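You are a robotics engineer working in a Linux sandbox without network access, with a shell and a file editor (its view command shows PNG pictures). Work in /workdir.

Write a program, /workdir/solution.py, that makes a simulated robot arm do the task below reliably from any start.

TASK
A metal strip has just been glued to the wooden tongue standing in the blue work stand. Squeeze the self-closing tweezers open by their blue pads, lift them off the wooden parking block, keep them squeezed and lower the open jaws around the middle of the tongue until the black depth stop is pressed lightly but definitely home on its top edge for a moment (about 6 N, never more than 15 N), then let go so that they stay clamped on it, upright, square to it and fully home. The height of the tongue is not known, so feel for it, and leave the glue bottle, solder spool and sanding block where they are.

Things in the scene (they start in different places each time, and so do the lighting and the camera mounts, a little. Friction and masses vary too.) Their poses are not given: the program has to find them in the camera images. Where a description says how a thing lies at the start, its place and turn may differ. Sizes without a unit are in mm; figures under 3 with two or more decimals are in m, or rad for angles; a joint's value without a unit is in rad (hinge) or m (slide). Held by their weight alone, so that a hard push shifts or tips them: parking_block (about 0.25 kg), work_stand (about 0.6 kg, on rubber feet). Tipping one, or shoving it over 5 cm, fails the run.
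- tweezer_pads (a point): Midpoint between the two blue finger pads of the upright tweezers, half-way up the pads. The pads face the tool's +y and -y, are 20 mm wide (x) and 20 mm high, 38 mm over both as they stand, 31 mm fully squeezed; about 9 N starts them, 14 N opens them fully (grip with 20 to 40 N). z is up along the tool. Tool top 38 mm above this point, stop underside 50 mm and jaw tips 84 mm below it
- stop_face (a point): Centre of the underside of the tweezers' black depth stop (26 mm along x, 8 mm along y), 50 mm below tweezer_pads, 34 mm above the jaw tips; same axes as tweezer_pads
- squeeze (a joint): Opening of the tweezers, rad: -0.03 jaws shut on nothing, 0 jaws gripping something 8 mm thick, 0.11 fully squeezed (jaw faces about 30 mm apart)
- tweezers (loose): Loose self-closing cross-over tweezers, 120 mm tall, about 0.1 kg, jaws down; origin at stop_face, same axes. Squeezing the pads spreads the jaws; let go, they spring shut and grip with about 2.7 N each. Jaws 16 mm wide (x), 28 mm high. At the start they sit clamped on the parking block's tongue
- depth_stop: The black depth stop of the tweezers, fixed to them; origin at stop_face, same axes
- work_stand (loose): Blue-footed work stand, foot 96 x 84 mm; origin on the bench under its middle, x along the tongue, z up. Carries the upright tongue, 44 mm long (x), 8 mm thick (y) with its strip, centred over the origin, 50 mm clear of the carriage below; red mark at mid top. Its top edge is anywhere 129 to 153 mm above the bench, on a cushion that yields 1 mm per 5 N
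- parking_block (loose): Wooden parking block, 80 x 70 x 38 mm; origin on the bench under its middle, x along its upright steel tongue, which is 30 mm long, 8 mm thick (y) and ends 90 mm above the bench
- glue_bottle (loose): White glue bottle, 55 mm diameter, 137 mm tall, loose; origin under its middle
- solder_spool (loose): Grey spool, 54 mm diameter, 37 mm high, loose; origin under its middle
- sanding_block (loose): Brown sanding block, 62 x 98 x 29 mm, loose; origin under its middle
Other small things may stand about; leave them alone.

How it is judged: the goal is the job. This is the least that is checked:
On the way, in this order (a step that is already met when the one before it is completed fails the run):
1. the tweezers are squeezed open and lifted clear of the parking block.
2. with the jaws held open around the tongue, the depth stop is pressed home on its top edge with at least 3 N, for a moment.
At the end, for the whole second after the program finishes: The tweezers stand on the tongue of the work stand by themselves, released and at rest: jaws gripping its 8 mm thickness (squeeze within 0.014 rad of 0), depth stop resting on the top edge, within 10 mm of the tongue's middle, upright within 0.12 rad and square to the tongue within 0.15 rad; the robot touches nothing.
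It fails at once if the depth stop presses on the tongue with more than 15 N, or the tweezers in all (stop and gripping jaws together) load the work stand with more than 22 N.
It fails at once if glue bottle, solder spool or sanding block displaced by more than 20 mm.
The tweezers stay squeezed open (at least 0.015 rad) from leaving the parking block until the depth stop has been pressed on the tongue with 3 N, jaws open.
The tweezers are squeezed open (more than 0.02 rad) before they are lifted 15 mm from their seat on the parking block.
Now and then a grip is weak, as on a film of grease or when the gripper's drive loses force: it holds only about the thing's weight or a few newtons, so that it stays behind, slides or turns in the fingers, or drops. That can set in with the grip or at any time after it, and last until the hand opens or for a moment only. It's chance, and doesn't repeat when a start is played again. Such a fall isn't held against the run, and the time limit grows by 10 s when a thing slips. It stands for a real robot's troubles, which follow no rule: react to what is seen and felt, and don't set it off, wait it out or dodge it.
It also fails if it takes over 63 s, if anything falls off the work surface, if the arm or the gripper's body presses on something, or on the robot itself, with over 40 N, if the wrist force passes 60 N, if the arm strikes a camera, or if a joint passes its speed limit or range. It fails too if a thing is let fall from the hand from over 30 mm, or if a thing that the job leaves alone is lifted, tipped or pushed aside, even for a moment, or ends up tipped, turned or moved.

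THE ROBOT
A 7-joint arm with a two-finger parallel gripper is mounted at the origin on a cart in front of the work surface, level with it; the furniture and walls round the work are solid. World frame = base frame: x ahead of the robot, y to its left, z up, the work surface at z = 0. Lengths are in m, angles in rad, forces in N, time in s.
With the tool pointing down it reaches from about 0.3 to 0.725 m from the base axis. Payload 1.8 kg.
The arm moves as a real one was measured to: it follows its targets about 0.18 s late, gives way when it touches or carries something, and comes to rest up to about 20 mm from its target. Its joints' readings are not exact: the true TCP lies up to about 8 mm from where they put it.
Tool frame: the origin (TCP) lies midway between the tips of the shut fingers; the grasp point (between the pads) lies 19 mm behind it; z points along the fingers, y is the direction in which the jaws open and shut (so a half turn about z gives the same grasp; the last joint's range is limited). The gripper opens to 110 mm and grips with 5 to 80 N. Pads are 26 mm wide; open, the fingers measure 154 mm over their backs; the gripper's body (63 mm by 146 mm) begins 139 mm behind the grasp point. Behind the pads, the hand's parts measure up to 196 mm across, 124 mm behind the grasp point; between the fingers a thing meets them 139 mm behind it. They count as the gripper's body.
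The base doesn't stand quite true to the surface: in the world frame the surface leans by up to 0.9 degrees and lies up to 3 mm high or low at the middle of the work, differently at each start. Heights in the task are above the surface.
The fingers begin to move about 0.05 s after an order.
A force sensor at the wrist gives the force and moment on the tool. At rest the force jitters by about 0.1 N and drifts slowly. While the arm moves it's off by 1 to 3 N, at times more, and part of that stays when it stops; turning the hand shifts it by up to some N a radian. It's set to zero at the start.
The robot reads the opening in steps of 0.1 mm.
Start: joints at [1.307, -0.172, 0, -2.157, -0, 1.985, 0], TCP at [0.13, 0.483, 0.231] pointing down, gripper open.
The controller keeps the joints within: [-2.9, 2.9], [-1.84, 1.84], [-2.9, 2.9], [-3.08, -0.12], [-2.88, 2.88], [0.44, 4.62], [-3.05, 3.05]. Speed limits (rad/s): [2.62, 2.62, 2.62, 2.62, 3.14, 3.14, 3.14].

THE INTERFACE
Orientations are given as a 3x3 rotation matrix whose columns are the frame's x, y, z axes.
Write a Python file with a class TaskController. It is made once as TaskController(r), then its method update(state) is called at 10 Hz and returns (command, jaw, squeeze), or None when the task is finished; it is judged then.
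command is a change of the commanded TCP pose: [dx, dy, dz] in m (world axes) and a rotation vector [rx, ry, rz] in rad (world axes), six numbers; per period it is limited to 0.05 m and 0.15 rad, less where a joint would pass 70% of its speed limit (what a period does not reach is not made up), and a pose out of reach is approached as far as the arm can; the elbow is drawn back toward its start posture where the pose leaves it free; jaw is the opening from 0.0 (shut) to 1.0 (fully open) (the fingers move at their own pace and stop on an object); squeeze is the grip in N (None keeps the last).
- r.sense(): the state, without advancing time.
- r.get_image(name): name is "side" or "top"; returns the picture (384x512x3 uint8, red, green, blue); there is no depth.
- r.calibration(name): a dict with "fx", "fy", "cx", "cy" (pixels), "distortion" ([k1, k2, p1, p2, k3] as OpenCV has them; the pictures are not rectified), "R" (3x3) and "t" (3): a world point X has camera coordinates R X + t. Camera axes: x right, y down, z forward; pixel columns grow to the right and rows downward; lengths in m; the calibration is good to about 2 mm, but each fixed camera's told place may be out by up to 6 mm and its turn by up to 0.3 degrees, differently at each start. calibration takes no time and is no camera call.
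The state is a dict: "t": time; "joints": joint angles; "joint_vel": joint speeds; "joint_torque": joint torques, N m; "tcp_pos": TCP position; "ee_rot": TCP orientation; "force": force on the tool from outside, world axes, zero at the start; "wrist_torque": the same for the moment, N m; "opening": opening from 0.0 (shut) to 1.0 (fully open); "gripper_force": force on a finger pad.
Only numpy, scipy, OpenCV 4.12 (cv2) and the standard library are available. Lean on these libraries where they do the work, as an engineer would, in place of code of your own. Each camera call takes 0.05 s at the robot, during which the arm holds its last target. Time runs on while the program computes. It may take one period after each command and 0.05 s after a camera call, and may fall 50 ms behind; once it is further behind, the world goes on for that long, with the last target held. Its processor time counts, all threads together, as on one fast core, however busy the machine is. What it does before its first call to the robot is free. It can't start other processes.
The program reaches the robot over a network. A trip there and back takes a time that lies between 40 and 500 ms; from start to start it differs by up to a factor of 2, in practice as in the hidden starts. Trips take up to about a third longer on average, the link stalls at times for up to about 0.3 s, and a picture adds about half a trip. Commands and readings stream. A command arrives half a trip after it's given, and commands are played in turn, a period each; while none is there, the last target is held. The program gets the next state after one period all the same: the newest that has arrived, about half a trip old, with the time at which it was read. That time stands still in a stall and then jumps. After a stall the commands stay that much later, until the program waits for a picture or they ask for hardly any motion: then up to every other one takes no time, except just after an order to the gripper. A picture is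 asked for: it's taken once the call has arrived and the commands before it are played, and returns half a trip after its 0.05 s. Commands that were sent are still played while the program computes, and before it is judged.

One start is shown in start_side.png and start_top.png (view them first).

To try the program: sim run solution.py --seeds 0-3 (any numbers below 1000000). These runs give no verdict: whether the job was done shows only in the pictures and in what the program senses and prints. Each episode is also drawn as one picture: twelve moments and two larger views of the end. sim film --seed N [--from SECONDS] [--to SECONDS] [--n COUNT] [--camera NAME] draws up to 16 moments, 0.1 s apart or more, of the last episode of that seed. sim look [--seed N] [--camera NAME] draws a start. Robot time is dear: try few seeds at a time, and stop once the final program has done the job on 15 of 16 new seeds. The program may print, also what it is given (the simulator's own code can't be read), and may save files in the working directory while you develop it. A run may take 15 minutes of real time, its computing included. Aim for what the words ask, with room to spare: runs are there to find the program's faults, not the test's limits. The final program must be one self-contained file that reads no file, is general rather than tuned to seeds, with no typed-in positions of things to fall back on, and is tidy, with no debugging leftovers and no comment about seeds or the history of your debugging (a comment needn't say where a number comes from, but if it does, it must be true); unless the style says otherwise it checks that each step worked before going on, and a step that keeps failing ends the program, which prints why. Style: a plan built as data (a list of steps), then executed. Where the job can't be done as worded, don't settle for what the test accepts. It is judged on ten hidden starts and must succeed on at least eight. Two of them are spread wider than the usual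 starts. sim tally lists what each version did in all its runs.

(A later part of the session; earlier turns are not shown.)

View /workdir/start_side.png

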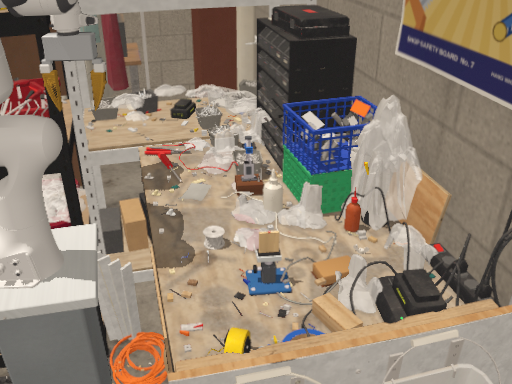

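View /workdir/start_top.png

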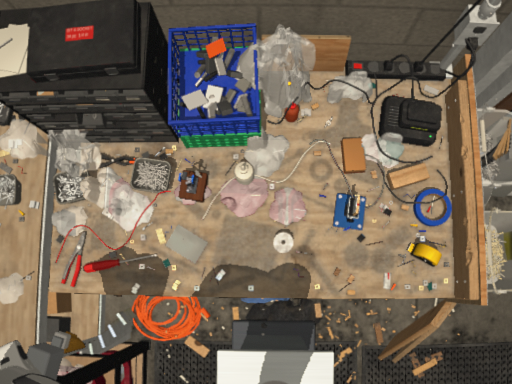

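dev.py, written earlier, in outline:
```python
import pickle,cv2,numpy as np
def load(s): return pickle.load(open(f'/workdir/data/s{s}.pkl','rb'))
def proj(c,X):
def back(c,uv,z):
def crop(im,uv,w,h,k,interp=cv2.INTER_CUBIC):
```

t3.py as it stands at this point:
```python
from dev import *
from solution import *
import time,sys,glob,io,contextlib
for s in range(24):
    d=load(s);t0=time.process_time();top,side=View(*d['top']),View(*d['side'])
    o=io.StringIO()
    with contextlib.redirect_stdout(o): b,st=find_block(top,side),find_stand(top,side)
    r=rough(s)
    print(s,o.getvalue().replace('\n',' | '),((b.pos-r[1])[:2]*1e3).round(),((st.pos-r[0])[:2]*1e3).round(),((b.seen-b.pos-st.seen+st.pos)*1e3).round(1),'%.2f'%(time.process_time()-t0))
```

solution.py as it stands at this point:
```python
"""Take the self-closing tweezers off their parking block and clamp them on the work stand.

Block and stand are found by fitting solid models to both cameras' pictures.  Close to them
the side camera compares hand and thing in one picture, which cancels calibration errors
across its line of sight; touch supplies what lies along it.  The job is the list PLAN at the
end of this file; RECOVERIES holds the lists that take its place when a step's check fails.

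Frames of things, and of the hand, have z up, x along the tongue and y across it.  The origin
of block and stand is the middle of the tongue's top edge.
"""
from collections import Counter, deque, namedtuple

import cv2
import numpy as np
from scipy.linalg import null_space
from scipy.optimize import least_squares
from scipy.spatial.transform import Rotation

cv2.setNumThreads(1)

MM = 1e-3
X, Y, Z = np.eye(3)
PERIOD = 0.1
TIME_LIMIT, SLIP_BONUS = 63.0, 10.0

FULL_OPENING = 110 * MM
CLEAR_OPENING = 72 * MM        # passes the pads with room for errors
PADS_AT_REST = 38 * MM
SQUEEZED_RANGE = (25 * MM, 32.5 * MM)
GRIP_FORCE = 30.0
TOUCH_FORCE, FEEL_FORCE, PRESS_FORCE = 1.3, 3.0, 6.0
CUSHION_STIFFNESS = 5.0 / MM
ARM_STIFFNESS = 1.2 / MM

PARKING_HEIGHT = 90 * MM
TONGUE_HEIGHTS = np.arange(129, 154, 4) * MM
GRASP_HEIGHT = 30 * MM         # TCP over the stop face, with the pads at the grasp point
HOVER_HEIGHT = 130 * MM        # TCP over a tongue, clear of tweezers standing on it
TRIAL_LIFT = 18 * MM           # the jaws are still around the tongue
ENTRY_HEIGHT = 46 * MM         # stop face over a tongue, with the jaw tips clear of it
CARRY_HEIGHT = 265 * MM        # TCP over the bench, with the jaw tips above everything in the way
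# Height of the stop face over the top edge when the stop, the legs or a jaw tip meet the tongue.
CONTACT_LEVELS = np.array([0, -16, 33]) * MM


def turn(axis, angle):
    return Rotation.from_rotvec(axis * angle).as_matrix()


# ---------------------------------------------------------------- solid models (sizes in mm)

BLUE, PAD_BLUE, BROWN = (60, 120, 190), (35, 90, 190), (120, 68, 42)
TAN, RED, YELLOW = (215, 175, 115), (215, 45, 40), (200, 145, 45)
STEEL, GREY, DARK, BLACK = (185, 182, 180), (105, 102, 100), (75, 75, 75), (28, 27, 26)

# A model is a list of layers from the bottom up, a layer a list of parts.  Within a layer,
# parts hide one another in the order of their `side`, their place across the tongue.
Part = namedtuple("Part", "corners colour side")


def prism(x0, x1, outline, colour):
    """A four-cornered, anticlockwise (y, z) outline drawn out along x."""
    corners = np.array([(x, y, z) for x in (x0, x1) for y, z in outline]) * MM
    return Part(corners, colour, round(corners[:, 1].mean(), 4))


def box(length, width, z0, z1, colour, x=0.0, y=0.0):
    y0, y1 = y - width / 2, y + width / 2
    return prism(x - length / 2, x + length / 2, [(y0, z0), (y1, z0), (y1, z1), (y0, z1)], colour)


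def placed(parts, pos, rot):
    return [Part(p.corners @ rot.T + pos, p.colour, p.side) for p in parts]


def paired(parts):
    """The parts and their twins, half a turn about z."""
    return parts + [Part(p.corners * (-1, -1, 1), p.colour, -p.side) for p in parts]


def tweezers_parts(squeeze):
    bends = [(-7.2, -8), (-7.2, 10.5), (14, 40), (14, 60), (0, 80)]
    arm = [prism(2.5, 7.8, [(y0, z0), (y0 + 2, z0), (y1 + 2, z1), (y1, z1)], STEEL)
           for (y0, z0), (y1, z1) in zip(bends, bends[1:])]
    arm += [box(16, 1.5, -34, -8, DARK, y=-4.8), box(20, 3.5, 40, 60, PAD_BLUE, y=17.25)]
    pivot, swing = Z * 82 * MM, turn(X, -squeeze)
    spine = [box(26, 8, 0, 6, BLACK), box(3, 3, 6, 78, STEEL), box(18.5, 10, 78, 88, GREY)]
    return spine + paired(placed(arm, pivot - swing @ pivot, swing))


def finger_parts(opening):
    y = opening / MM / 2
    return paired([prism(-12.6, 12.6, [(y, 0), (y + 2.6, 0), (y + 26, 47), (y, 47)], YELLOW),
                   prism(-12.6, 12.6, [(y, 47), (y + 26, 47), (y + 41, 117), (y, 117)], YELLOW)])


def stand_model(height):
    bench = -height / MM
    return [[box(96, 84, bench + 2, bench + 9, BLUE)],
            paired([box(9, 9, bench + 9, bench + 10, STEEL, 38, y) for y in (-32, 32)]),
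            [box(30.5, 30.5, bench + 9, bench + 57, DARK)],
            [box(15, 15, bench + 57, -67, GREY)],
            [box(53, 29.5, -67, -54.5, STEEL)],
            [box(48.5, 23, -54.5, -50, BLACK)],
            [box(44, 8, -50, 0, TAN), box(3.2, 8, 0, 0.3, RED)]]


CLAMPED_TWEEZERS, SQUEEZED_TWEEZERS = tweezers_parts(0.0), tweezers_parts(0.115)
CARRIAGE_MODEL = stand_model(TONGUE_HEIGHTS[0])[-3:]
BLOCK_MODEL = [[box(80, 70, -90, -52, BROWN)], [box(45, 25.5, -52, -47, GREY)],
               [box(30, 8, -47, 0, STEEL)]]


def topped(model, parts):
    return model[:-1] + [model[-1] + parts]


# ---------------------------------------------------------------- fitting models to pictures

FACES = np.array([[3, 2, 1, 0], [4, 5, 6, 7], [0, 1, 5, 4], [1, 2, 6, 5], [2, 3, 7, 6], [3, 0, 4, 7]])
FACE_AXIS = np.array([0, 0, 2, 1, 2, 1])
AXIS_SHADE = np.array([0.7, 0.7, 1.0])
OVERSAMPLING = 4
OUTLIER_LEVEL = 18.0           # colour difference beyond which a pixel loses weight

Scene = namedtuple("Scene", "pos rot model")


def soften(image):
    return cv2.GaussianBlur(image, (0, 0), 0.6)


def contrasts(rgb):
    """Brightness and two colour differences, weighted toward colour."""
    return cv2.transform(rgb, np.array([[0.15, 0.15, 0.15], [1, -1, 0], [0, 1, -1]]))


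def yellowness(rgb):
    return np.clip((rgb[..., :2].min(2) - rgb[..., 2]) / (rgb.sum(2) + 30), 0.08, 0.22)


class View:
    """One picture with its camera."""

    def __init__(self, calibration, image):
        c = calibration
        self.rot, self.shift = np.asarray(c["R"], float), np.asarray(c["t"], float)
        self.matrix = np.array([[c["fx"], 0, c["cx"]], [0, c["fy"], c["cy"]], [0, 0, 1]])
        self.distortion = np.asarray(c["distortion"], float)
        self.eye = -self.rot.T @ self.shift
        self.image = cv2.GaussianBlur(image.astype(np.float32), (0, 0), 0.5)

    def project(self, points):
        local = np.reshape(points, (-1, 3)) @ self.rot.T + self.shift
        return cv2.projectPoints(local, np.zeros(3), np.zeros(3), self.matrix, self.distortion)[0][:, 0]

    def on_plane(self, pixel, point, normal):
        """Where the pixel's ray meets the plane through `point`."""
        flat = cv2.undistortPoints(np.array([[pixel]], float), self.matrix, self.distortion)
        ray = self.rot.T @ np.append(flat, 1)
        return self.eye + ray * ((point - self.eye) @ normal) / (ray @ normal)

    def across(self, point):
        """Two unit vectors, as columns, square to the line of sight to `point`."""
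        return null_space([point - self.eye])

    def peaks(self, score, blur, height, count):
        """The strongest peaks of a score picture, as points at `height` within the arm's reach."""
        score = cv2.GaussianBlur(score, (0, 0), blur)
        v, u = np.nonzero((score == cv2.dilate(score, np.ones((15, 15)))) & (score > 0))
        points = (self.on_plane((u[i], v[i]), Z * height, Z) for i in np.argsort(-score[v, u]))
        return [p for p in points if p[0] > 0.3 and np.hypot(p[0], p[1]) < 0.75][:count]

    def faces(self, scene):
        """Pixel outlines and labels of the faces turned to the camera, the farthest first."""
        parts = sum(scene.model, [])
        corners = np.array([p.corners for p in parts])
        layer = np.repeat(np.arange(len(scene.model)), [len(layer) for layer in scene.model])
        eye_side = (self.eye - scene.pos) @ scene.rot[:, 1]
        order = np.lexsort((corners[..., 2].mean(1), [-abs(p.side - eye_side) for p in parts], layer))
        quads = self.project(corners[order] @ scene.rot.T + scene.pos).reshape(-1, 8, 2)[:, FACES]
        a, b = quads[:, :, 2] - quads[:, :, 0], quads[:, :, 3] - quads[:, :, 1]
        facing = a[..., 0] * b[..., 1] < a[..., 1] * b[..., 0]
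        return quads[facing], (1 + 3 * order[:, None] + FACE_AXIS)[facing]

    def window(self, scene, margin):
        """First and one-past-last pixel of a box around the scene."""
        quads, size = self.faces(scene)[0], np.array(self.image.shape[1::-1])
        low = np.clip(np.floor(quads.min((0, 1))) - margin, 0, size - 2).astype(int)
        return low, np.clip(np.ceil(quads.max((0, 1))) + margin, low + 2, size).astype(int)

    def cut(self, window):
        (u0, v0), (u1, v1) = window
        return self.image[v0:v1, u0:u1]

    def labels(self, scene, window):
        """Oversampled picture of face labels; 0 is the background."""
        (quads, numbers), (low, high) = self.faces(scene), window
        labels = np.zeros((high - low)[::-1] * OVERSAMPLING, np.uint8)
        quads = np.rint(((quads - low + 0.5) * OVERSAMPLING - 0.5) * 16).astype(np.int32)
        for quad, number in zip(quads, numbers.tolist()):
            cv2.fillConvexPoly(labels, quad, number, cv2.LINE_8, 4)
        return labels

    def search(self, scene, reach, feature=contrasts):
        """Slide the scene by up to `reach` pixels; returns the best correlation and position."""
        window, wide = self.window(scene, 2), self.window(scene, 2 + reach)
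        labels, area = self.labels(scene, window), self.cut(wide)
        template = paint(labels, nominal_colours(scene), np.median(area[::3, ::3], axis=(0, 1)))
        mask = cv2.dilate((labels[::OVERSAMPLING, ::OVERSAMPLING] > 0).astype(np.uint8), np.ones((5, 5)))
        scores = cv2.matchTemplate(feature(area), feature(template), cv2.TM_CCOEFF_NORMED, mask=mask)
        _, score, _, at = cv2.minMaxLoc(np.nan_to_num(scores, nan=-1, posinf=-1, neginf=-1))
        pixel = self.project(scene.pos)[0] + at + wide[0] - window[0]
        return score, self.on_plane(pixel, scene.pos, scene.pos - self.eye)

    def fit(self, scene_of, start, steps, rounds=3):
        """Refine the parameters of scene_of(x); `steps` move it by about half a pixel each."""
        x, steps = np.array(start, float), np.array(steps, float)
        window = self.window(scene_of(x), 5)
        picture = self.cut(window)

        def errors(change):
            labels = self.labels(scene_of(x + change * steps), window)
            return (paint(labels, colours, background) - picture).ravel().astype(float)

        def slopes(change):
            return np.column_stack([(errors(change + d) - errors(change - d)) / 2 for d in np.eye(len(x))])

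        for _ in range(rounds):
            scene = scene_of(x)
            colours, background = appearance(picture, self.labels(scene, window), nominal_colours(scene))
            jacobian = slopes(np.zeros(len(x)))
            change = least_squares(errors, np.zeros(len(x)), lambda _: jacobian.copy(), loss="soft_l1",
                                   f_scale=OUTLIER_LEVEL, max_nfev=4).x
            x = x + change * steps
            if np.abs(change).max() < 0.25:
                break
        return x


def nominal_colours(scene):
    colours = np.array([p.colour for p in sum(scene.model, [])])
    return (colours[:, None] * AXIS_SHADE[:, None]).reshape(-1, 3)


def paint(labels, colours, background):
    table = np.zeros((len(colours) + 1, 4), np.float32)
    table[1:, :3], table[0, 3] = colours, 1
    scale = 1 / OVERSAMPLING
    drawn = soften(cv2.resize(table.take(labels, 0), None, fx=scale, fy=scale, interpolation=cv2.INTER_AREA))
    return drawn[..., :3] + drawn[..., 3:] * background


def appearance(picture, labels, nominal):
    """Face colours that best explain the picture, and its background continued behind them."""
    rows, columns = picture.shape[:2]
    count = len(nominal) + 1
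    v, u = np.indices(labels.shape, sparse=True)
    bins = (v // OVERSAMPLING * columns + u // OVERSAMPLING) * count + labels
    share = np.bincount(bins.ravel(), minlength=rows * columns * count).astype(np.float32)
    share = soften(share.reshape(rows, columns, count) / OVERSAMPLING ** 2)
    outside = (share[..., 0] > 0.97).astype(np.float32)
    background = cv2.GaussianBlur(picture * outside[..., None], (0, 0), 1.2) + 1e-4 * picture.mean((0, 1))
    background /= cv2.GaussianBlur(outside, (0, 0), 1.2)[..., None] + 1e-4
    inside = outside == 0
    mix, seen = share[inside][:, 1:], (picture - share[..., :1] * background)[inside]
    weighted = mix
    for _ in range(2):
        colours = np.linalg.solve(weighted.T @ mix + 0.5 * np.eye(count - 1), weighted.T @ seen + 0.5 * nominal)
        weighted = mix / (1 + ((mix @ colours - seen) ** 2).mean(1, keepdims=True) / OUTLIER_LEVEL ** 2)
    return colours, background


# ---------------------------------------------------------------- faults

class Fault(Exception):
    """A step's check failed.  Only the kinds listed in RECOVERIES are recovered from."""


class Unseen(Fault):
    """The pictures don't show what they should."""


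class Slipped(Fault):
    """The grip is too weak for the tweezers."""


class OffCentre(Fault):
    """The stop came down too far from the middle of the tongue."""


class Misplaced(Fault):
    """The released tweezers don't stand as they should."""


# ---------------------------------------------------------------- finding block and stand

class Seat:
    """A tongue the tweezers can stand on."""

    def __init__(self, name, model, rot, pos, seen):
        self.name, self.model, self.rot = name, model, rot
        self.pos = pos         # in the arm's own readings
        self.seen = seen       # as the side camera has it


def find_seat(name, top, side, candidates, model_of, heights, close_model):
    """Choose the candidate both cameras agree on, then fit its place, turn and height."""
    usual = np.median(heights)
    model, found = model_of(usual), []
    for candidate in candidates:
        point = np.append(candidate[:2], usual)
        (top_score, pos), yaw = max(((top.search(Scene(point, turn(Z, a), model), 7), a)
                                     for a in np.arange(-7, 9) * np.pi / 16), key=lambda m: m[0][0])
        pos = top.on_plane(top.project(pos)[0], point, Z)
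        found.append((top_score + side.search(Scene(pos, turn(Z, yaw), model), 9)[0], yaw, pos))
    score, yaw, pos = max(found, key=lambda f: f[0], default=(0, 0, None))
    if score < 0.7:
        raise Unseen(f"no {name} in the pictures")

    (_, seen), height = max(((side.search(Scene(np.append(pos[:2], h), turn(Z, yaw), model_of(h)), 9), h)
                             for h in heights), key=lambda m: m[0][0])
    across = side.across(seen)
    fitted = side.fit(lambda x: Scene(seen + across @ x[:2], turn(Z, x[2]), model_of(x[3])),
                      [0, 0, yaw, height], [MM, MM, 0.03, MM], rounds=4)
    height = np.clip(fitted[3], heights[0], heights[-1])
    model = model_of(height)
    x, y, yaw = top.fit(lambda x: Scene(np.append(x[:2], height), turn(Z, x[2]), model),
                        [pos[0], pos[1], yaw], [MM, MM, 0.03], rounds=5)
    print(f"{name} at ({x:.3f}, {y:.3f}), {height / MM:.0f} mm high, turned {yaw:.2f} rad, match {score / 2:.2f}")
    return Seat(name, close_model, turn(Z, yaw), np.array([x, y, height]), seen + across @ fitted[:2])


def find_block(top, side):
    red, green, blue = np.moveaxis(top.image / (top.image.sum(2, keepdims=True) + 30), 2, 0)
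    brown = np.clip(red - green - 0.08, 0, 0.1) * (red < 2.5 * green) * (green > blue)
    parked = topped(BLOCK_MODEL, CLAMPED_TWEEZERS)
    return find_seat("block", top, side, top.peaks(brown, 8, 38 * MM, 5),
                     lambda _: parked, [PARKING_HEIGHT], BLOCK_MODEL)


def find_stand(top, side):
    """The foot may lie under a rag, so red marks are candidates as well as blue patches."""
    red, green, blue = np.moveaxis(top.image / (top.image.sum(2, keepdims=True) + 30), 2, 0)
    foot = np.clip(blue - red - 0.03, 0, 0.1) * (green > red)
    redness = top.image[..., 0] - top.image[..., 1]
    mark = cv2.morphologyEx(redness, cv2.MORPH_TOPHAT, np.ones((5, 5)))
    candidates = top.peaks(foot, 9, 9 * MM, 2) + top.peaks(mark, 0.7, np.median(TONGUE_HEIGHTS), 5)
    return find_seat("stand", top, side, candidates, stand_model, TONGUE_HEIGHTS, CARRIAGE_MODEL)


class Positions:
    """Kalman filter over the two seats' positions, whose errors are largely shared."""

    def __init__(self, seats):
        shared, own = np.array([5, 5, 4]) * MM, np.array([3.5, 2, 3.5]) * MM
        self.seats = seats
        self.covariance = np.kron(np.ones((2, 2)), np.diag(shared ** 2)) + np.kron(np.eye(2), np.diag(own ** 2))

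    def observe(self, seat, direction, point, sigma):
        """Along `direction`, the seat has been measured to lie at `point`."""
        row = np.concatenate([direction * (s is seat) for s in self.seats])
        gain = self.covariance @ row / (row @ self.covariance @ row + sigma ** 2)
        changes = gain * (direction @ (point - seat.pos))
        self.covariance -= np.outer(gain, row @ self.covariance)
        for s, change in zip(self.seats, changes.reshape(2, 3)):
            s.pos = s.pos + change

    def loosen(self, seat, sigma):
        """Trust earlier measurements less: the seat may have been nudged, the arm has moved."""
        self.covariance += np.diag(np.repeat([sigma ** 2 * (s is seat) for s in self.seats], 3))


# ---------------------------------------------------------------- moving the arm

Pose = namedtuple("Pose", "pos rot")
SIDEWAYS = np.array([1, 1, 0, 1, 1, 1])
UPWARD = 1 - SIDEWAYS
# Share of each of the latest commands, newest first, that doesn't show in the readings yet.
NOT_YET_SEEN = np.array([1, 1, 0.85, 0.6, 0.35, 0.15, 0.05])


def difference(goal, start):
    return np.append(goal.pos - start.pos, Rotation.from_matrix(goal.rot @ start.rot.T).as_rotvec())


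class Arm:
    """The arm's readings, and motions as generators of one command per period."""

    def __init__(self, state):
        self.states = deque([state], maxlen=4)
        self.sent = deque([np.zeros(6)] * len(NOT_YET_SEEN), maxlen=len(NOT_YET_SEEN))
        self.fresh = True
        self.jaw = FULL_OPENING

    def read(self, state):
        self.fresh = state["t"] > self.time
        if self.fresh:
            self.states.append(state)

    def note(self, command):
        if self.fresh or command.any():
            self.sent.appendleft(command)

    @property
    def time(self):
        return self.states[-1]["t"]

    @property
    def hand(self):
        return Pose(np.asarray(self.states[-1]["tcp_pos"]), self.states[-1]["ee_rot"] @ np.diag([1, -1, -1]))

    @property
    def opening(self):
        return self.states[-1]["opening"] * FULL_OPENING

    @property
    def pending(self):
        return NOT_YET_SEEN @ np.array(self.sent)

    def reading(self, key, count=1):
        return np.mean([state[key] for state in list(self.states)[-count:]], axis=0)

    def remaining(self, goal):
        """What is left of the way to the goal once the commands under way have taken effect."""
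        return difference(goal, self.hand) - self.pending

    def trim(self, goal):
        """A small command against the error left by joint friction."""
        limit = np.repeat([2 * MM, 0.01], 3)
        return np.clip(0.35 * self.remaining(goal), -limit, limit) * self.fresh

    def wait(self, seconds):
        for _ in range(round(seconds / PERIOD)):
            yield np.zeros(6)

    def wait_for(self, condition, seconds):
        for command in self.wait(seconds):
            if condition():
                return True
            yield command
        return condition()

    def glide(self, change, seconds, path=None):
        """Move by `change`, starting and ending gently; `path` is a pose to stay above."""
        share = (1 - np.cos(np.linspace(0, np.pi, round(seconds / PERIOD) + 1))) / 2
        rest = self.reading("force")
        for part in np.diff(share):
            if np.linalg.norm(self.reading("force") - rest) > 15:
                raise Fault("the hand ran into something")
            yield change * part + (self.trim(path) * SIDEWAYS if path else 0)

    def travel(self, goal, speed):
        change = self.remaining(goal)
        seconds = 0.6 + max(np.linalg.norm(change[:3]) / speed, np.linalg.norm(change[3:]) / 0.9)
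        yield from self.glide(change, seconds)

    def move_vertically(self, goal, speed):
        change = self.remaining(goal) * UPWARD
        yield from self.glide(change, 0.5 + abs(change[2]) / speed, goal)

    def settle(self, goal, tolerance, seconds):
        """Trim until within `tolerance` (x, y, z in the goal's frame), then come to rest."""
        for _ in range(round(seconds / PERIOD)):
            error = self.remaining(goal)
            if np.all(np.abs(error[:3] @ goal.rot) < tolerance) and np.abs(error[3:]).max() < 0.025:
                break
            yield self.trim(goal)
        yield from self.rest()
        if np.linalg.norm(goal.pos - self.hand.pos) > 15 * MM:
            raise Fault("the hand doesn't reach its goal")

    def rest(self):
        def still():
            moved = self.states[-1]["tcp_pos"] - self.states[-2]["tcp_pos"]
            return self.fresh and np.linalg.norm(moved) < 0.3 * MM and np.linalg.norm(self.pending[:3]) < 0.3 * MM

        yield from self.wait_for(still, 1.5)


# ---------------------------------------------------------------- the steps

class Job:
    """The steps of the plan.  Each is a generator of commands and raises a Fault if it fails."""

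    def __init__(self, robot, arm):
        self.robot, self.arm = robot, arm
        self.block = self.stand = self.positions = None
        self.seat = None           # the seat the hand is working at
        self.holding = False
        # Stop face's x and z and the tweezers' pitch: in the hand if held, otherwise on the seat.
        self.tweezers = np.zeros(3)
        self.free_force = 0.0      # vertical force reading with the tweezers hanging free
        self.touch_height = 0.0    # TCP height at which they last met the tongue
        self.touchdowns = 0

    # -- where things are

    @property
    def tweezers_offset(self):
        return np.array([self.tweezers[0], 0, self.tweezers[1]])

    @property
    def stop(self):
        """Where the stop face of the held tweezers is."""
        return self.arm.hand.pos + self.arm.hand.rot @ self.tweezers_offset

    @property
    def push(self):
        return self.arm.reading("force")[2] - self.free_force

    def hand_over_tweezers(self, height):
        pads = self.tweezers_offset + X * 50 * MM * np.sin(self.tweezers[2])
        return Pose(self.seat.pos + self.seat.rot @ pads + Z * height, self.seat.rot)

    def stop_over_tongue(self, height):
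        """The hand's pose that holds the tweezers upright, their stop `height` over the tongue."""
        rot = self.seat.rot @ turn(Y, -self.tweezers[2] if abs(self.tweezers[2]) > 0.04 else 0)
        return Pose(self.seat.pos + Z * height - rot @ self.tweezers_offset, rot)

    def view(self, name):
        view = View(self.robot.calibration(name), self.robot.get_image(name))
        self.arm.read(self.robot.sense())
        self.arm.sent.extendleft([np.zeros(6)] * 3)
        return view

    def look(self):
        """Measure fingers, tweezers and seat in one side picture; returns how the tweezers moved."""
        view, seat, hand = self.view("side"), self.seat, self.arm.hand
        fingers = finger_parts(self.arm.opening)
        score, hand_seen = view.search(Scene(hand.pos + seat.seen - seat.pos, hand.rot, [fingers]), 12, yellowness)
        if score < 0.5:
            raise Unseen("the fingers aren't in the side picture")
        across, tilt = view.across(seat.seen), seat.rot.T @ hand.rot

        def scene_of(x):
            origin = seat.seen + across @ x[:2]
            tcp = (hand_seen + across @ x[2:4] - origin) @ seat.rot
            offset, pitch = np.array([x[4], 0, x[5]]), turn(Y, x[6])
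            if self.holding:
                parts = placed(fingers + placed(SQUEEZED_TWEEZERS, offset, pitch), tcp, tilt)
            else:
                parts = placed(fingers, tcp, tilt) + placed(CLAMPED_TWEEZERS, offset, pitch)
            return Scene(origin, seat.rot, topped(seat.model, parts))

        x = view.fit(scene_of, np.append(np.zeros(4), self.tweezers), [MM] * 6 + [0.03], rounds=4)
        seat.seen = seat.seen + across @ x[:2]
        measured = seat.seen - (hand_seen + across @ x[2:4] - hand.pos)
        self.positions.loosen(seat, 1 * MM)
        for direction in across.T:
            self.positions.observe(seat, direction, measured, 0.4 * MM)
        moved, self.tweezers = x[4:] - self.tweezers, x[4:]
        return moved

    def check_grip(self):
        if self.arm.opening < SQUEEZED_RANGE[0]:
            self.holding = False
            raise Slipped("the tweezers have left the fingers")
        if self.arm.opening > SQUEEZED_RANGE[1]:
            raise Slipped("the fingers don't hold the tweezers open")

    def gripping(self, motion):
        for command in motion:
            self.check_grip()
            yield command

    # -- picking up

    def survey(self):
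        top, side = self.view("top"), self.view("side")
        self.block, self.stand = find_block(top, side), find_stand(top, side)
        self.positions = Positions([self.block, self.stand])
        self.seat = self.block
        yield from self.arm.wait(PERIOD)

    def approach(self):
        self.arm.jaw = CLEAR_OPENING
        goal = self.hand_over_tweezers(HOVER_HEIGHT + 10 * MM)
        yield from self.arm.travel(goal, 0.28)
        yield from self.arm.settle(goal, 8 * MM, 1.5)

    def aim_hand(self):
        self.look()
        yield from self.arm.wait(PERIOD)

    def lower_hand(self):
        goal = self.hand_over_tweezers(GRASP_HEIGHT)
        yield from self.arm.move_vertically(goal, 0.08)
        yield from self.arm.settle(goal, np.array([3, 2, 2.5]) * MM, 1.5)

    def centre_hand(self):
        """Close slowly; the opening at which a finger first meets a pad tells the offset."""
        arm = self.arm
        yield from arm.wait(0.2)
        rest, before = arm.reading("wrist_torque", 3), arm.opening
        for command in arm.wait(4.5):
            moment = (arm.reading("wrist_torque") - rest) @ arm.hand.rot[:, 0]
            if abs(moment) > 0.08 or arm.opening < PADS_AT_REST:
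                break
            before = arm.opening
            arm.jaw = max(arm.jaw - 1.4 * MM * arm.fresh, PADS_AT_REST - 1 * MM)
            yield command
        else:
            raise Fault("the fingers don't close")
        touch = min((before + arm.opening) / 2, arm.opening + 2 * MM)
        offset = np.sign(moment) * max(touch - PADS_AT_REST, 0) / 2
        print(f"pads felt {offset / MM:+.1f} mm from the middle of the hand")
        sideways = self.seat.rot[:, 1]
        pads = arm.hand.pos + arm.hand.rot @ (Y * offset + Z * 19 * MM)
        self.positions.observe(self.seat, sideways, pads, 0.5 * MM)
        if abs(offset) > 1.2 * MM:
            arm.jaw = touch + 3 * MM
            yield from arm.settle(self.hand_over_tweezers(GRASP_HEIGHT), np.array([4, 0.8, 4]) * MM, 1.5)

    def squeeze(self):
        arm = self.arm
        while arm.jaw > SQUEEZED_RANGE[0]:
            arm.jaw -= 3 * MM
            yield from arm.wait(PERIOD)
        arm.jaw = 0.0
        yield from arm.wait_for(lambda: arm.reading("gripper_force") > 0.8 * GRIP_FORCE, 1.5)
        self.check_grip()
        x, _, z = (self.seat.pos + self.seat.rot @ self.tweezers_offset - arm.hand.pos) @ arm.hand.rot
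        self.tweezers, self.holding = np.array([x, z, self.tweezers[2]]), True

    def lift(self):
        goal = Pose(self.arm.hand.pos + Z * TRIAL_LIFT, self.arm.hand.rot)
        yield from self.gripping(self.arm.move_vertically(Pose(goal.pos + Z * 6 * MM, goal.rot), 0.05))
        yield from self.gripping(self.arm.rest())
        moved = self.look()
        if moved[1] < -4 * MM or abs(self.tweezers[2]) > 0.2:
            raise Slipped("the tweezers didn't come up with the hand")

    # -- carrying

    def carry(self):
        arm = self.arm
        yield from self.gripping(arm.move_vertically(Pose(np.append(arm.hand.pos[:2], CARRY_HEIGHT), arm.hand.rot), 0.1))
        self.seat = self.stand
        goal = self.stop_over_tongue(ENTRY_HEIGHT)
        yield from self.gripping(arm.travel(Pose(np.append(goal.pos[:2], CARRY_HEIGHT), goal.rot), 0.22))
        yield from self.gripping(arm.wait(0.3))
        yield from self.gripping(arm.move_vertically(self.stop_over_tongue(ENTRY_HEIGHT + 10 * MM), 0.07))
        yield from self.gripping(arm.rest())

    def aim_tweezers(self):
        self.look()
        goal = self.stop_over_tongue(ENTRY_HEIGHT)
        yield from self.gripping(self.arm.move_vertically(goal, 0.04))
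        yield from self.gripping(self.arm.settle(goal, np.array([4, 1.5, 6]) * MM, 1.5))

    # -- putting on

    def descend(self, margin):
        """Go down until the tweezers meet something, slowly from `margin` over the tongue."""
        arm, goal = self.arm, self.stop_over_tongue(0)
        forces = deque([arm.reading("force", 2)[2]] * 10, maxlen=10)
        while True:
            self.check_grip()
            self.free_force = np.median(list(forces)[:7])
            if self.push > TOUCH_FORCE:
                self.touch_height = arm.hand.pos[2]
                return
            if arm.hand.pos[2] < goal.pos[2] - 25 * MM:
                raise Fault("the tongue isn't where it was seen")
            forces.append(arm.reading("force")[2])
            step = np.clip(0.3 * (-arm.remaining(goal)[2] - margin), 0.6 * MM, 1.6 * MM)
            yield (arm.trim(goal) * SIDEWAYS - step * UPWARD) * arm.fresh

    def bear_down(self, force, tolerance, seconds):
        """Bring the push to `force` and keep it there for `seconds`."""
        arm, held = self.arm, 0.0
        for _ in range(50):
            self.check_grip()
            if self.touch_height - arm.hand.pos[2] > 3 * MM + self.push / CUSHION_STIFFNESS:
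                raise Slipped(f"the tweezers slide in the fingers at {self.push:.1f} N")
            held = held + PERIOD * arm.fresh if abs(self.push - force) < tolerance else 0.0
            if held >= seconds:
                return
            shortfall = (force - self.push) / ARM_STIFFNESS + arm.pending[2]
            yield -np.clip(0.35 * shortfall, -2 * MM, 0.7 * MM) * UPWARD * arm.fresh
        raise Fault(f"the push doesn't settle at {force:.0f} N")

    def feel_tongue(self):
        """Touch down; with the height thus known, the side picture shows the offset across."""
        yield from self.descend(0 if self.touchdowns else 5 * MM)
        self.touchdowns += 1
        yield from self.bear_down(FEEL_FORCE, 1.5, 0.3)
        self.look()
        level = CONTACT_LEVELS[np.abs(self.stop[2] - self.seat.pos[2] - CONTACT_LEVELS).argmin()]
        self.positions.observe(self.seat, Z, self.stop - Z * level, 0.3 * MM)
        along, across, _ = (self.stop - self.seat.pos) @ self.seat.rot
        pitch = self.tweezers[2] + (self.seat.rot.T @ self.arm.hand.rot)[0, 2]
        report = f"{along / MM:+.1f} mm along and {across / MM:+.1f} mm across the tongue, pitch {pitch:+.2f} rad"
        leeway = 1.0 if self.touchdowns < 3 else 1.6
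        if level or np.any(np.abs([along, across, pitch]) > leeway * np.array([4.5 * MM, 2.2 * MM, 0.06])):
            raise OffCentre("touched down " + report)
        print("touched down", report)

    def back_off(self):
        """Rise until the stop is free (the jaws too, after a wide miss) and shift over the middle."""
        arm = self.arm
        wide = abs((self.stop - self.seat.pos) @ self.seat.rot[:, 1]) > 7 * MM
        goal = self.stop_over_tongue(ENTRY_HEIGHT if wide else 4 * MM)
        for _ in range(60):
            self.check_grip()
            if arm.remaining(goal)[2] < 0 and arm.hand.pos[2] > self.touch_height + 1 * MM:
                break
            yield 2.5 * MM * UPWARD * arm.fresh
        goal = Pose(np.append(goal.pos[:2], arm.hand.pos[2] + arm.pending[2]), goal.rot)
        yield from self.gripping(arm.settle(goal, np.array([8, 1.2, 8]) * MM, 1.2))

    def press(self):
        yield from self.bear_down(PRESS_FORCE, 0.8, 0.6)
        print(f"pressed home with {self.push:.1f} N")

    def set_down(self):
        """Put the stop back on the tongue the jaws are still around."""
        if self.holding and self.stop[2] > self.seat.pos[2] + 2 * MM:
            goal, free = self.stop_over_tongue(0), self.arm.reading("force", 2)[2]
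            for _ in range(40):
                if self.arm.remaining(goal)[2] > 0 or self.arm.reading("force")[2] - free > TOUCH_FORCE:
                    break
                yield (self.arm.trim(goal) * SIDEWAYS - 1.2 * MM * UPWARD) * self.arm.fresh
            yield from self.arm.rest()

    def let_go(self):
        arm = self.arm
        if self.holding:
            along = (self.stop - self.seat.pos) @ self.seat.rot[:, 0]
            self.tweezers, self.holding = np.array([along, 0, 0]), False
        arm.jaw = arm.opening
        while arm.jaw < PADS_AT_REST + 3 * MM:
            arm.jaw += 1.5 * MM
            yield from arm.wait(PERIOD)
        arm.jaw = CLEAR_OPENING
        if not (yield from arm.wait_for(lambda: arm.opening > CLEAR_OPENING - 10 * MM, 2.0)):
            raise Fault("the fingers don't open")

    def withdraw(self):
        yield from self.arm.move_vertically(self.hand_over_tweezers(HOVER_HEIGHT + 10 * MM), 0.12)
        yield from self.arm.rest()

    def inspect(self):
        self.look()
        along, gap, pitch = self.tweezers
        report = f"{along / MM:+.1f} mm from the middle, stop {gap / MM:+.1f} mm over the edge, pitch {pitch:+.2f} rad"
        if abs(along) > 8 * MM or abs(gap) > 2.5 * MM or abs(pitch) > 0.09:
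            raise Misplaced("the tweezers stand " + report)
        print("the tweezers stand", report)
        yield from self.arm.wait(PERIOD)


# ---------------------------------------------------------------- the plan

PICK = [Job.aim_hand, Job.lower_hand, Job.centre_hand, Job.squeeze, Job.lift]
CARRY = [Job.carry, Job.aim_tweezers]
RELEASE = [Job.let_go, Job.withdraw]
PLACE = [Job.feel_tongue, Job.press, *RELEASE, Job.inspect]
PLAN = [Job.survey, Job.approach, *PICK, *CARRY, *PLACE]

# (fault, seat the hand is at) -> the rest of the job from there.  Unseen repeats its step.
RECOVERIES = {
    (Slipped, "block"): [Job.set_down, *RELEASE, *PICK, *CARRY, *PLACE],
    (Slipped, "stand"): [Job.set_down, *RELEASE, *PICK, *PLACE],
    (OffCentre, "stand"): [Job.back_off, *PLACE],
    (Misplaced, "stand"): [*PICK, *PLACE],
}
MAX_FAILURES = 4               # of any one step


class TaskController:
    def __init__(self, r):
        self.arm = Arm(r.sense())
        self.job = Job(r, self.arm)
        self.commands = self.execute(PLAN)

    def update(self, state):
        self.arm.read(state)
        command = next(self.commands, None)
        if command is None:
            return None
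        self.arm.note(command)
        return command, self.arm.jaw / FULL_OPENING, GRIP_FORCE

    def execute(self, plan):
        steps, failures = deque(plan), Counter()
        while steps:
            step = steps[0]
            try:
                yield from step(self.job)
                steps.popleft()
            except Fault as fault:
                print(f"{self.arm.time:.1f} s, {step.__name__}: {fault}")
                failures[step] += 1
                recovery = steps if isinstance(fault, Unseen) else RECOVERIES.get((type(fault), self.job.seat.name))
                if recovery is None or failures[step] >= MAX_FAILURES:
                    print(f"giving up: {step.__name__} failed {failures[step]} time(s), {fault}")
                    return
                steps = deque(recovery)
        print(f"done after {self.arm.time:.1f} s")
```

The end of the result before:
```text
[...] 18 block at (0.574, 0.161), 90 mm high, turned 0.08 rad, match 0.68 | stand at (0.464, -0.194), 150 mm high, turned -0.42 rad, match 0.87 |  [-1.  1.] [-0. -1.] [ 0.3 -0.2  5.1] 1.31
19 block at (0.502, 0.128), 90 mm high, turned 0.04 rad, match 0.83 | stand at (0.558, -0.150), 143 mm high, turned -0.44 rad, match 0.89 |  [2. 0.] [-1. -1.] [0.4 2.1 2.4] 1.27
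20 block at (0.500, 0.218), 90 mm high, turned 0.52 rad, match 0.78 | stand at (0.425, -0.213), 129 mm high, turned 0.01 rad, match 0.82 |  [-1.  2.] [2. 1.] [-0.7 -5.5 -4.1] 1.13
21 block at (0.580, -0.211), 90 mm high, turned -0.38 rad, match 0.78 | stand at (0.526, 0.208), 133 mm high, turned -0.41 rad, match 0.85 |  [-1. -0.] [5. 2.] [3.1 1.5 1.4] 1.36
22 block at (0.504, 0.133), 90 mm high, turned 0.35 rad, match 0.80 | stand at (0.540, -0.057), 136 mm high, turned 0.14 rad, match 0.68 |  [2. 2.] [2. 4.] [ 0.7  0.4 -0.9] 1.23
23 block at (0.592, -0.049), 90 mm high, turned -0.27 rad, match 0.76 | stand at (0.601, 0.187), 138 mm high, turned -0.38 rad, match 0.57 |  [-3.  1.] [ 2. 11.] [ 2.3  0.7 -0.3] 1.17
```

```bash
cd /workdir; cat > t4.py <<'E'
from dev import *
from solution import *
res=pickle.load(open('res.pkl','rb'))
def feat(l): return lambda rgb: cv2.transform(rgb, np.array([[l,l,l], [1, -1, 0], [0, 1, -1]]))
V={s:(View(*load(s)['top']),View(*load(s)['side'])) for s in range(24)}
C={}
for s,(top,side) in V.items():
    red, green, blue = np.moveaxis(top.image / (top.image.sum(2, keepdims=True) + 30), 2, 0)
    foot = np.clip(blue - red - 0.03, 0, 0.1) * (green > red)
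    mark = cv2.morphologyEx(top.image[..., 0] - top.image[..., 1], cv2.MORPH_TOPHAT, np.ones((5, 5)))
    a,b=top.peaks(foot, 9, 9 * MM, 3),top.peaks(mark, 0.7, .141, 30)
    f=lambda L:[i for i,p in enumerate(L) if np.linalg.norm(p[:2]-res[0,s][0][:2])<.02]
    print(s,f(a),f(b),end='; ');C[s]=a[:2]+b[:5]
print()
for k in (7,5,3):
  for l in (.15,.35,.6):
    model=stand_model(.141)[-k:];F=feat(l);out=[]
    for s,(top,side) in V.items():
        fo=[]
        for c in C[s]:
            point=np.append(c[:2],.141)
            (ts,pos),yaw=max(((top.search(Scene(point, turn(Z, a), model), 7,F), a) for a in np.arange(-7, 9) * np.pi / 16), key=lambda m: m[0][0])
            pos=top.on_plane(top.project(pos)[0],point,Z)
            ss=side.search(Scene(pos, turn(Z, yaw), model), 10,F)[0]
            fo.append((ts+ss,np.linalg.norm(pos[:2]-res[0,s][0][:2]),abs(yaw-res[0,s][0][2])))
        b=max(fo);fl=max([f[0] for f in fo if f[1]>.04],default=0)
        out.append((b[0],b[0]-fl,b[1]*1e3,b[2]))
    out=np.array(out);print(k,l,'minscore %.2f minmargin %.2f'%(out[:,0].min(),out[:,1].min()),np.sort(out[:,2])[-4:].round(1),np.sort(out[:,3])[-4:].round(2))
E
OMP_NUM_THREADS=1 python3 t4.py
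```

```text
0 [] [6]; 1 [0] [7]; 2 [] [7]; 3 [0] [5]; 4 [0] [4]; 5 [] [3]; 6 [0] [3]; 7 [] [3]; 8 [0] [3]; 9 [] [4]; 10 [] [7]; 11 [] [8]; 12 [0] [2]; 13 [] [5]; 14 [] [12]; 15 [0] [3]; 16 [0] [3]; 17 [0] [3]; 18 [0] [6]; 19 [0] [3]; 20 [] [11]; 21 [] [6]; 22 [] [3]; 23 [0] [7]; 
7 0.15 minscore 0.73 minmargin 0.29 [ 6.6  9.1 12.3 20.9] [0.09 0.11 0.17 1.31]
7 0.35 minscore 0.67 minmargin 0.28 [ 6.8  9.1 12.3 20.9] [0.09 0.09 0.11 0.17]
7 0.6 minscore 0.66 minmargin 0.17 [ 7.9  9.1 12.3 20.9] [0.09 0.09 0.11 0.23]
5 0.15 minscore 0.81 minmargin 0.09 [14.7 21.  24.2 37. ] [0.23 0.24 0.42 1.7 ]
5 0.35 minscore 0.94 minmargin 0.32 [ 9.1 10.3 12.3 20.9] [0.09 0.11 0.15 0.23]
5 0.6 minscore 0.93 minmargin 0.24 [12.2 12.3 12.6 20.9] [0.09 0.09 0.11 0.15]
3 0.15 minscore 1.01 minmargin 0.15 [12.3 24.2 24.3 25.8] [0.23 0.24 0.26 0.42]
3 0.35 minscore 0.92 minmargin 0.21 [12.2 12.3 12.6 20.9] [0.09 0.09 0.11 0.15]
3 0.6 minscore 0.88 minmargin 0.05 [ 9.8 12.3 12.6 20.9] [0.09 0.1  0.11 0.15]
```

```bash
cd /workdir; cat > t4.py <<'E'
from dev import *
from solution import *
res=pickle.load(open('res.pkl','rb'))
def feat(l): return lambda rgb: cv2.transform(rgb, np.array([[l,l,l], [1, -1, 0], [0, 1, -1]]))
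V={s:(View(*load(s)['top']),View(*load(s)['side'])) for s in range(24)}
C={}
for s,(top,side) in V.items():
    red, green, blue = np.moveaxis(top.image / (top.image.sum(2, keepdims=True) + 30), 2, 0)
    foot = np.clip(blue - red - 0.03, 0, 0.1) * (green > red)
    mark = cv2.morphologyEx(top.image[..., 0] - top.image[..., 1], cv2.MORPH_TOPHAT, np.ones((5, 5)))
    br=top.image.max(2)
    dark=np.clip(cv2.blur(br,(41,41))-cv2.blur(br,(3,3)),0,None)
    mark=mark*cv2.dilate(dark,np.ones((9,9)))*(br>cv2.blur(br,(9,9)))
    a,b=top.peaks(foot, 9, 9 * MM, 3),top.peaks(mark, 0.7, .141, 30)
    f=lambda L:[(i,int(1e3*np.linalg.norm(p[:2]-res[0,s][0][:2]))) for i,p in enumerate(L) if np.linalg.norm(p[:2]-res[0,s][0][:2])<.05]
    print(s,f(a),f(b),end='; ');C[s]=a[:1]+b[:6]
print()
for k in (7,5,3):
  for l in (.25,.4):
    model=stand_model(.141)[-k:];F=feat(l);out=[]
    for s,(top,side) in V.items():
        fo=[]
        for c in C[s]:
            point=np.append(c[:2],.141)
            (ts,pos),yaw=max(((top.search(Scene(point, turn(Z, a), model), 12,F), a) for a in np.arange(-7, 9) * np.pi / 16), key=lambda m: m[0][0])
            pos=top.on_plane(top.project(pos)[0],point,Z)
            ss=side.search(Scene(pos, turn(Z, yaw), model), 10,F)[0]
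            fo.append((ts+ss,np.linalg.norm(pos[:2]-res[0,s][0][:2]),abs(yaw-res[0,s][0][2])))
        b=max(fo);fl=max([f[0] for f in fo if f[1]>.04],default=0)
        out.append((b[0],b[0]-fl,b[1]*1e3,b[2]))
    out=np.array(out);print(k,l,'minscore %.2f minmargin %.2f'%(out[:,0].min(),out[:,1].min()),np.sort(out[:,2])[-4:].round(1),np.sort(out[:,3])[-4:].round(2))
E
OMP_NUM_THREADS=1 python3 t4.py
```

```text
0 [(0, 26)] [(0, 3)]; 1 [(0, 19)] [(0, 3), (18, 41), (22, 32)]; 2 [(0, 25)] [(4, 1), (9, 43), (12, 38)]; 3 [(0, 18)] [(1, 2)]; 4 [(0, 19)] [(0, 0), (12, 31)]; 5 [(0, 21)] [(0, 3)]; 6 [(0, 19)] [(0, 2)]; 7 [(0, 22)] [(0, 0), (26, 49)]; 8 [(0, 17)] [(0, 2), (29, 44)]; 9 [(0, 21)] [(1, 3), (24, 40)]; 10 [(1, 42)] [(0, 2)]; 11 [(0, 29)] [(1, 3), (12, 45)]; 12 [(0, 19)] [(0, 2)]; 13 [(0, 22)] [(1, 2), (24, 42)]; 14 [(0, 24)] [(6, 1), (8, 49), (10, 44)]; 15 [(0, 19)] [(0, 2)]; 16 [(0, 16)] [(0, 1), (18, 45)]; 17 [(0, 19)] [(1, 1)]; 18 [(0, 18)] [(0, 3), (23, 42)]; 19 [(0, 18)] [(0, 3), (15, 34)]; 20 [(0, 24)] [(11, 4)]; 21 [(0, 21)] [(0, 2), (12, 39)]; 22 [(0, 31)] [(0, 1), (17, 27), (19, 44)]; 23 [(0, 19)] [(0, 1)]; 
7 0.25 minscore 0.77 minmargin 0.27 [2.1 2.3 3.5 4.8] [0.08 0.08 0.09 0.1 ]
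7 0.4 minscore 0.75 minmargin 0.23 [1.6 2.2 2.3 3.5] [0.08 0.08 0.09 0.1 ]
5 0.25 minscore 1.21 minmargin 0.15 [3.7 3.9 3.9 4.1] [0.09 0.13 0.14 0.23]
5 0.4 minscore 1.20 minmargin 0.29 [3.7 3.9 4.1 4.4] [0.08 0.09 0.1  0.14]
3 0.25 minscore 1.21 minmargin 0.38 [3.5 3.9 3.9 4.1] [0.09 0.1  0.14 0.15]
3 0.4 minscore 1.15 minmargin 0.35 [3.9 3.9 4.1 4.4] [0.09 0.1  0.14 0.15]
```

```bash
cd /workdir; python3 - <<'E'
s=open('solution.py').read()
s=s.replace("[[0.15, 0.15, 0.15], [1","[[0.3, 0.3, 0.3], [1").replace('"""Brightness and two colour differences, weighted toward colour."""','"""Brightness and two colour differences."""')
s=s.replace('''    model, found = model_of(usual), []
''','''    model, found = model_of(usual)[-5:], []        # without the stand's foot, which a rag may cover
''').replace("model), 7), a)","model), 12), a)").replace("model), 9)[0], yaw, pos))","model), 10)[0], yaw, pos))")
s=s.replace("turn(Z, yaw), model_of(h)), 9), h)","turn(Z, yaw), model_of(h)[-5:]), 10), h)")
a=s.index("    redness = top.image");b=s.index('    return find_seat("stand"')
s=s[:a]+'''    red_spot = cv2.morphologyEx(top.image[..., 0] - top.image[..., 1], cv2.MORPH_TOPHAT, np.ones((5, 5)))
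    light = top.image.max(2)
    dark_nearby = cv2.dilate(np.maximum(cv2.blur(light, (41, 41)) - cv2.blur(light, (3, 3)), 0), np.ones((9, 9)))
    mark = red_spot * dark_nearby * (light > cv2.blur(light, (9, 9)))
    candidates = top.peaks(foot, 11, 9 * MM, 2) + top.peaks(mark, 0.7, np.median(TONGUE_HEIGHTS), 6)
'''+s[b:]
open('solution.py','w').write(s)
E
cat >> t3.py <<'E'
    A=pickle.load(open('res.pkl','rb'))[0,s][0];h=st.pos[2]
    u=top.fit(lambda x:Scene(np.append(x[:2],h),turn(Z,x[2]),CARRIAGE_MODEL),A,[MM,MM,.03],6)
    yaw=np.arctan2(st.rot[1,0],st.rot[0,0]);ac=side.across(st.seen)
    w=side.fit(lambda x:Scene(st.seen+ac@x[:2],turn(Z,x[2]),CARRIAGE_MODEL),[0,0,yaw],[MM,MM,.03],6)
    print('      vs t1',((np.r_[st.pos[:2],yaw]-A)*1e3).round(1),'vs carriage',((np.r_[st.pos[:2],yaw]-u)*1e3).round(1),'side',((w-[0,0,yaw])*1e3).round(1))
E
OMP_NUM_THREADS=1 python3 t3.py
```

```text
0 block at (0.500, -0.235), 90 mm high, turned 0.23 rad, match 0.81 | stand at (0.517, 0.116), 130 mm high, turned -0.49 rad, match 0.64 |  [-1.  1.] [ 5. -3.] [ 3.  -0.6 -3. ] 1.69
      vs t1 [-0.1 -0.2 -5.4] vs carriage [-0.6  0.2 -7.6] side [ -0.5   0.  -14.1]
1 block at (0.494, 0.132), 90 mm high, turned -0.10 rad, match 0.80 | stand at (0.541, -0.152), 142 mm high, turned 0.45 rad, match 0.64 |  [-0.  1.] [0. 3.] [-3.4 -5.1 -0.6] 1.67
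      vs t1 [ 0.4 -0.7 -2.6] vs carriage [-1.2  0.3 -0.6] side [-0.2  0.1 -8.4]
2 block at (0.438, -0.069), 90 mm high, turned -0.44 rad, match 0.82 | stand at (0.564, 0.201), 132 mm high, turned -0.40 rad, match 0.64 |  [2. 0.] [7. 0.] [  0.7  -7.8 -12. ] 1.55
      vs t1 [ 1.4  2.  22. ] vs carriage [-0.5  1.4 21.9] side [-0.1  0.1 -8.6]
3 block at (0.426, 0.055), 90 mm high, turned -0.33 rad, match 0.77 | stand at (0.410, -0.133), 142 mm high, turned 0.08 rad, match 0.67 |  [-1. -0.] [ 0. -2.] [-1.3 -1.3 -0.5] 1.58
      vs t1 [ 0.  -0.1 -3.4] vs carriage [ 0.7 -0.  -1.9] side [ 0.1 -0.1  6.5]
4 block at (0.533, -0.083), 90 mm high, turned -0.34 rad, match 0.83 | stand at (0.475, 0.286), 148 mm high, turned -0.43 rad, match 0.69 |  [1. 3.] [1. 1.] [ 2.5 -2.6  0.1] 1.58
      vs t1 [-0.1 -0.  -1.3] vs carriage [-0.7  0.2  2.1] side [ -0.5   0.  -16.7]
5 block at (0.571, 0.083), 90 mm high, turned -0.44 rad, match 0.61 | stand at (0.437, -0.259), 151 mm high, turned -0.22 rad, match 0.67 |  [0. 4.] [-2. -1.] [2.5 2.1 5.2] 1.70
      vs t1 [ 0.1 -0.5 -0.7] vs carriage [-0.4  0.6  5.1] side [-0.   0.   0.1]
6 block at (0.497, -0.192), 90 mm high, turned -0.17 rad, match 0.84 | stand at (0.488, 0.175), 152 mm high, turned -0.13 rad, match 0.71 |  [2. 0.] [2. 0.] [-4.  -0.6  1. ] 1.57
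      vs t1 [ 0.2  0.  -2. ] vs carriage [-0.8  0.3  5.2] side [-0.3  0.4  7.9]
7 block at (0.507, 0.151), 90 mm high, turned 0.33 rad, match 0.79 | stand at (0.448, -0.269), 138 mm high, turned -0.27 rad, match 0.70 |  [2. 1.] [ 1. -3.] [0.6 2.4 3.8] 1.67
      vs t1 [ 0.  -0.2  1.7] vs carriage [ 0.2  0.7 11.5] side [0. 0. 0.]
8 block at (0.439, -0.232), 90 mm high, turned -0.12 rad, match 0.85 | stand at (0.447, 0.207), 134 mm high, turned 0.28 rad, match 0.62 |  [0. 1.] [-0.  1.] [0.8 0.8 2. ] 1.33
      vs t1 [ 0.2 -0.4 -2.3] vs carriage [-0.5 -0.3  0.4] side [0. 0. 0.]
9 block at (0.505, 0.191), 90 mm high, turned 0.41 rad, match 0.83 | stand at (0.592, -0.218), 148 mm high, turned 0.27 rad, match 0.65 |  [3. 4.] [3. 0.] [-4.1 -4.4  3.7] 1.65
      vs t1 [ 0.3 -0.3 -3. ] vs carriage [-0.4 -0.5 -5.9] side [ -0.4   0.4 -12.5]
10 block at (0.415, -0.265), 90 mm high, turned 0.35 rad, match 0.79 | stand at (0.564, 0.102), 133 mm high, turned -0.34 rad, match 0.71 |  [1. 0.] [9. 0.] [  3.4  -5.7 -10.6] 1.50
      vs t1 [ 0.7 -0.1 -9.3] vs carriage [ 0.6 -0.1 -8.9] side [ -0.2   0.4 -27.3]
11 block at (0.447, -0.200), 90 mm high, turned -0.37 rad, match 0.80 | stand at (0.547, 0.163), 129 mm high, turned -0.48 rad, match 0.60 |  [1. 1.] [ 4. -1.] [ 1.9 -0.8 -4. ] 1.70
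      vs t1 [-0.6 -0.3 -8.9] vs carriage [ -0.9  -0.  -17. ] side [-0.   0.  19.1]
12 block at (0.579, 0.132), 90 mm high, turned -0.38 rad, match 0.61 | stand at (0.461, -0.239), 135 mm high, turned -0.33 rad, match 0.66 |  [-0.  1.] [1. 2.] [-0.8 -3.1  1.3] 1.78
      vs t1 [ 0.2  0.  -1.2] vs carriage [ 0.6 -0.1  0.9] side [ 0.4 -0.2 14.8]
13 block at (0.544, 0.103), 90 mm high, turned -0.49 rad, match 0.66 | stand at (0.418, -0.245), 139 mm high, turned -0.24 rad, match 0.69 |  [-0.  0.] [-1. -0.] [ 3.9 -3.4  2.2] 1.60
      vs t1 [ 0.1 -0.1 -1.5] vs carriage [-0.4  0.2 -2.5] side [ -0.4   0.3 -15.9]
14 block at (0.585, 0.096), 90 mm high, turned 0.21 rad, match 0.64 | stand at (0.563, -0.244), 146 mm high, turned 0.36 rad, match 0.67 |  [1. 2.] [ 0. -2.] [-0.7 -1.1 -2.1] 1.77
      vs t1 [ 0.2 -0.3 -0.1] vs carriage [ 0.2 -0.3 -0.1] side [ 0.  -0.1  4.8]
15 block at (0.442, -0.163), 90 mm high, turned -0.15 rad, match 0.76 | stand at (0.450, 0.174), 151 mm high, turned -0.46 rad, match 0.66 |  [-1. -1.] [2. 0.] [ 2.9 -3.4 -1.2] 1.59
      vs t1 [ 0.1  0.1 -2.5] vs carriage [  0.2   1.9 -12. ] side [-0.1  0.1  1.5]
16 block at (0.553, 0.212), 90 mm high, turned 0.35 rad, match 0.72 | stand at (0.419, -0.110), 137 mm high, turned -0.15 rad, match 0.66 |  [3. 1.] [1. 2.] [ 0.3 -9.2 -5.1] 1.64
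      vs t1 [ 0.2 -0.5 -0.6] vs carriage [-0.5 -0.  -7.7] side [-0.4  0.1 -9.3]
17 block at (0.423, -0.069), 90 mm high, turned 0.13 rad, match 0.72 | stand at (0.458, 0.194), 132 mm high, turned -0.14 rad, match 0.68 |  [-1.  0.] [2. 4.] [  0.2 -11.3 -16.7] 1.61
      vs t1 [ 0.4  0.7 -1. ] vs carriage [-0.6  0.1  6.2] side [ -0.2   0.  -29.4]
18 block at (0.575, 0.161), 90 mm high, turned 0.08 rad, match 0.54 | stand at (0.464, -0.194), 150 mm high, turned -0.42 rad, match 0.66 |  [-0.  1.] [-0. -1.] [-1.2 -0.4  5.4] 1.64
      vs t1 [ 0.3 -0.3 -0.4] vs carriage [0.4 0.2 0.4] side [ 0.3 -0.1 21.7]
19 block at (0.502, 0.128), 90 mm high, turned 0.04 rad, match 0.78 | stand at (0.558, -0.150), 139 mm high, turned -0.44 rad, match 0.65 |  [2. 0.] [-1. -1.] [-0.5 -2.6  1.5] 1.54
      vs t1 [ 0.4 -0.6  2. ] vs carriage [ -0.2   0.7 -16. ] side [  0.3  -0.1 -11. ]
20 block at (0.501, 0.219), 90 mm high, turned 0.54 rad, match 0.77 | stand at (0.425, -0.213), 130 mm high, turned 0.01 rad, match 0.64 |  [-0.  2.] [2. 1.] [-0.7 -2.9 -4.6] 1.51
      vs t1 [ 0.2  0.1 -4.2] vs carriage [ 0.3 -0.4 -5.3] side [ 0.3 -0.1 14.9]
21 block at (0.581, -0.211), 90 mm high, turned -0.37 rad, match 0.77 | stand at (0.525, 0.208), 135 mm high, turned -0.41 rad, match 0.64 |  [-0. -1.] [5. 2.] [ 0.8 -2.2  4. ] 1.53
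      vs t1 [-0.3 -0.3  5.2] vs carriage [-0.9  0.1 11.6] side [-0.9  0.2 -2.8]
22 block at (0.504, 0.133), 90 mm high, turned 0.35 rad, match 0.79 | stand at (0.540, -0.058), 129 mm high, turned 0.14 rad, match 0.64 |  [2. 2.] [2. 3.] [ 1.  -3.8 -5.6] 1.49
      vs t1 [ 0.5 -0.5 -4.9] vs carriage [ -0.6  -0.3 -20.4] side [-0.7  0.3  1.3]
23 block at (0.592, -0.049), 90 mm high, turned -0.27 rad, match 0.68 | stand at (0.601, 0.187), 138 mm high, turned -0.38 rad, match 0.67 |  [-3.  1.] [ 2. 11.] [ 2.2  1.3 -0.6] 1.63
      vs t1 [ 0.2 -0.6  7.5] vs carriage [ 0.1 -0.6  2.2] side [  0.3   0.  -28.5]
```

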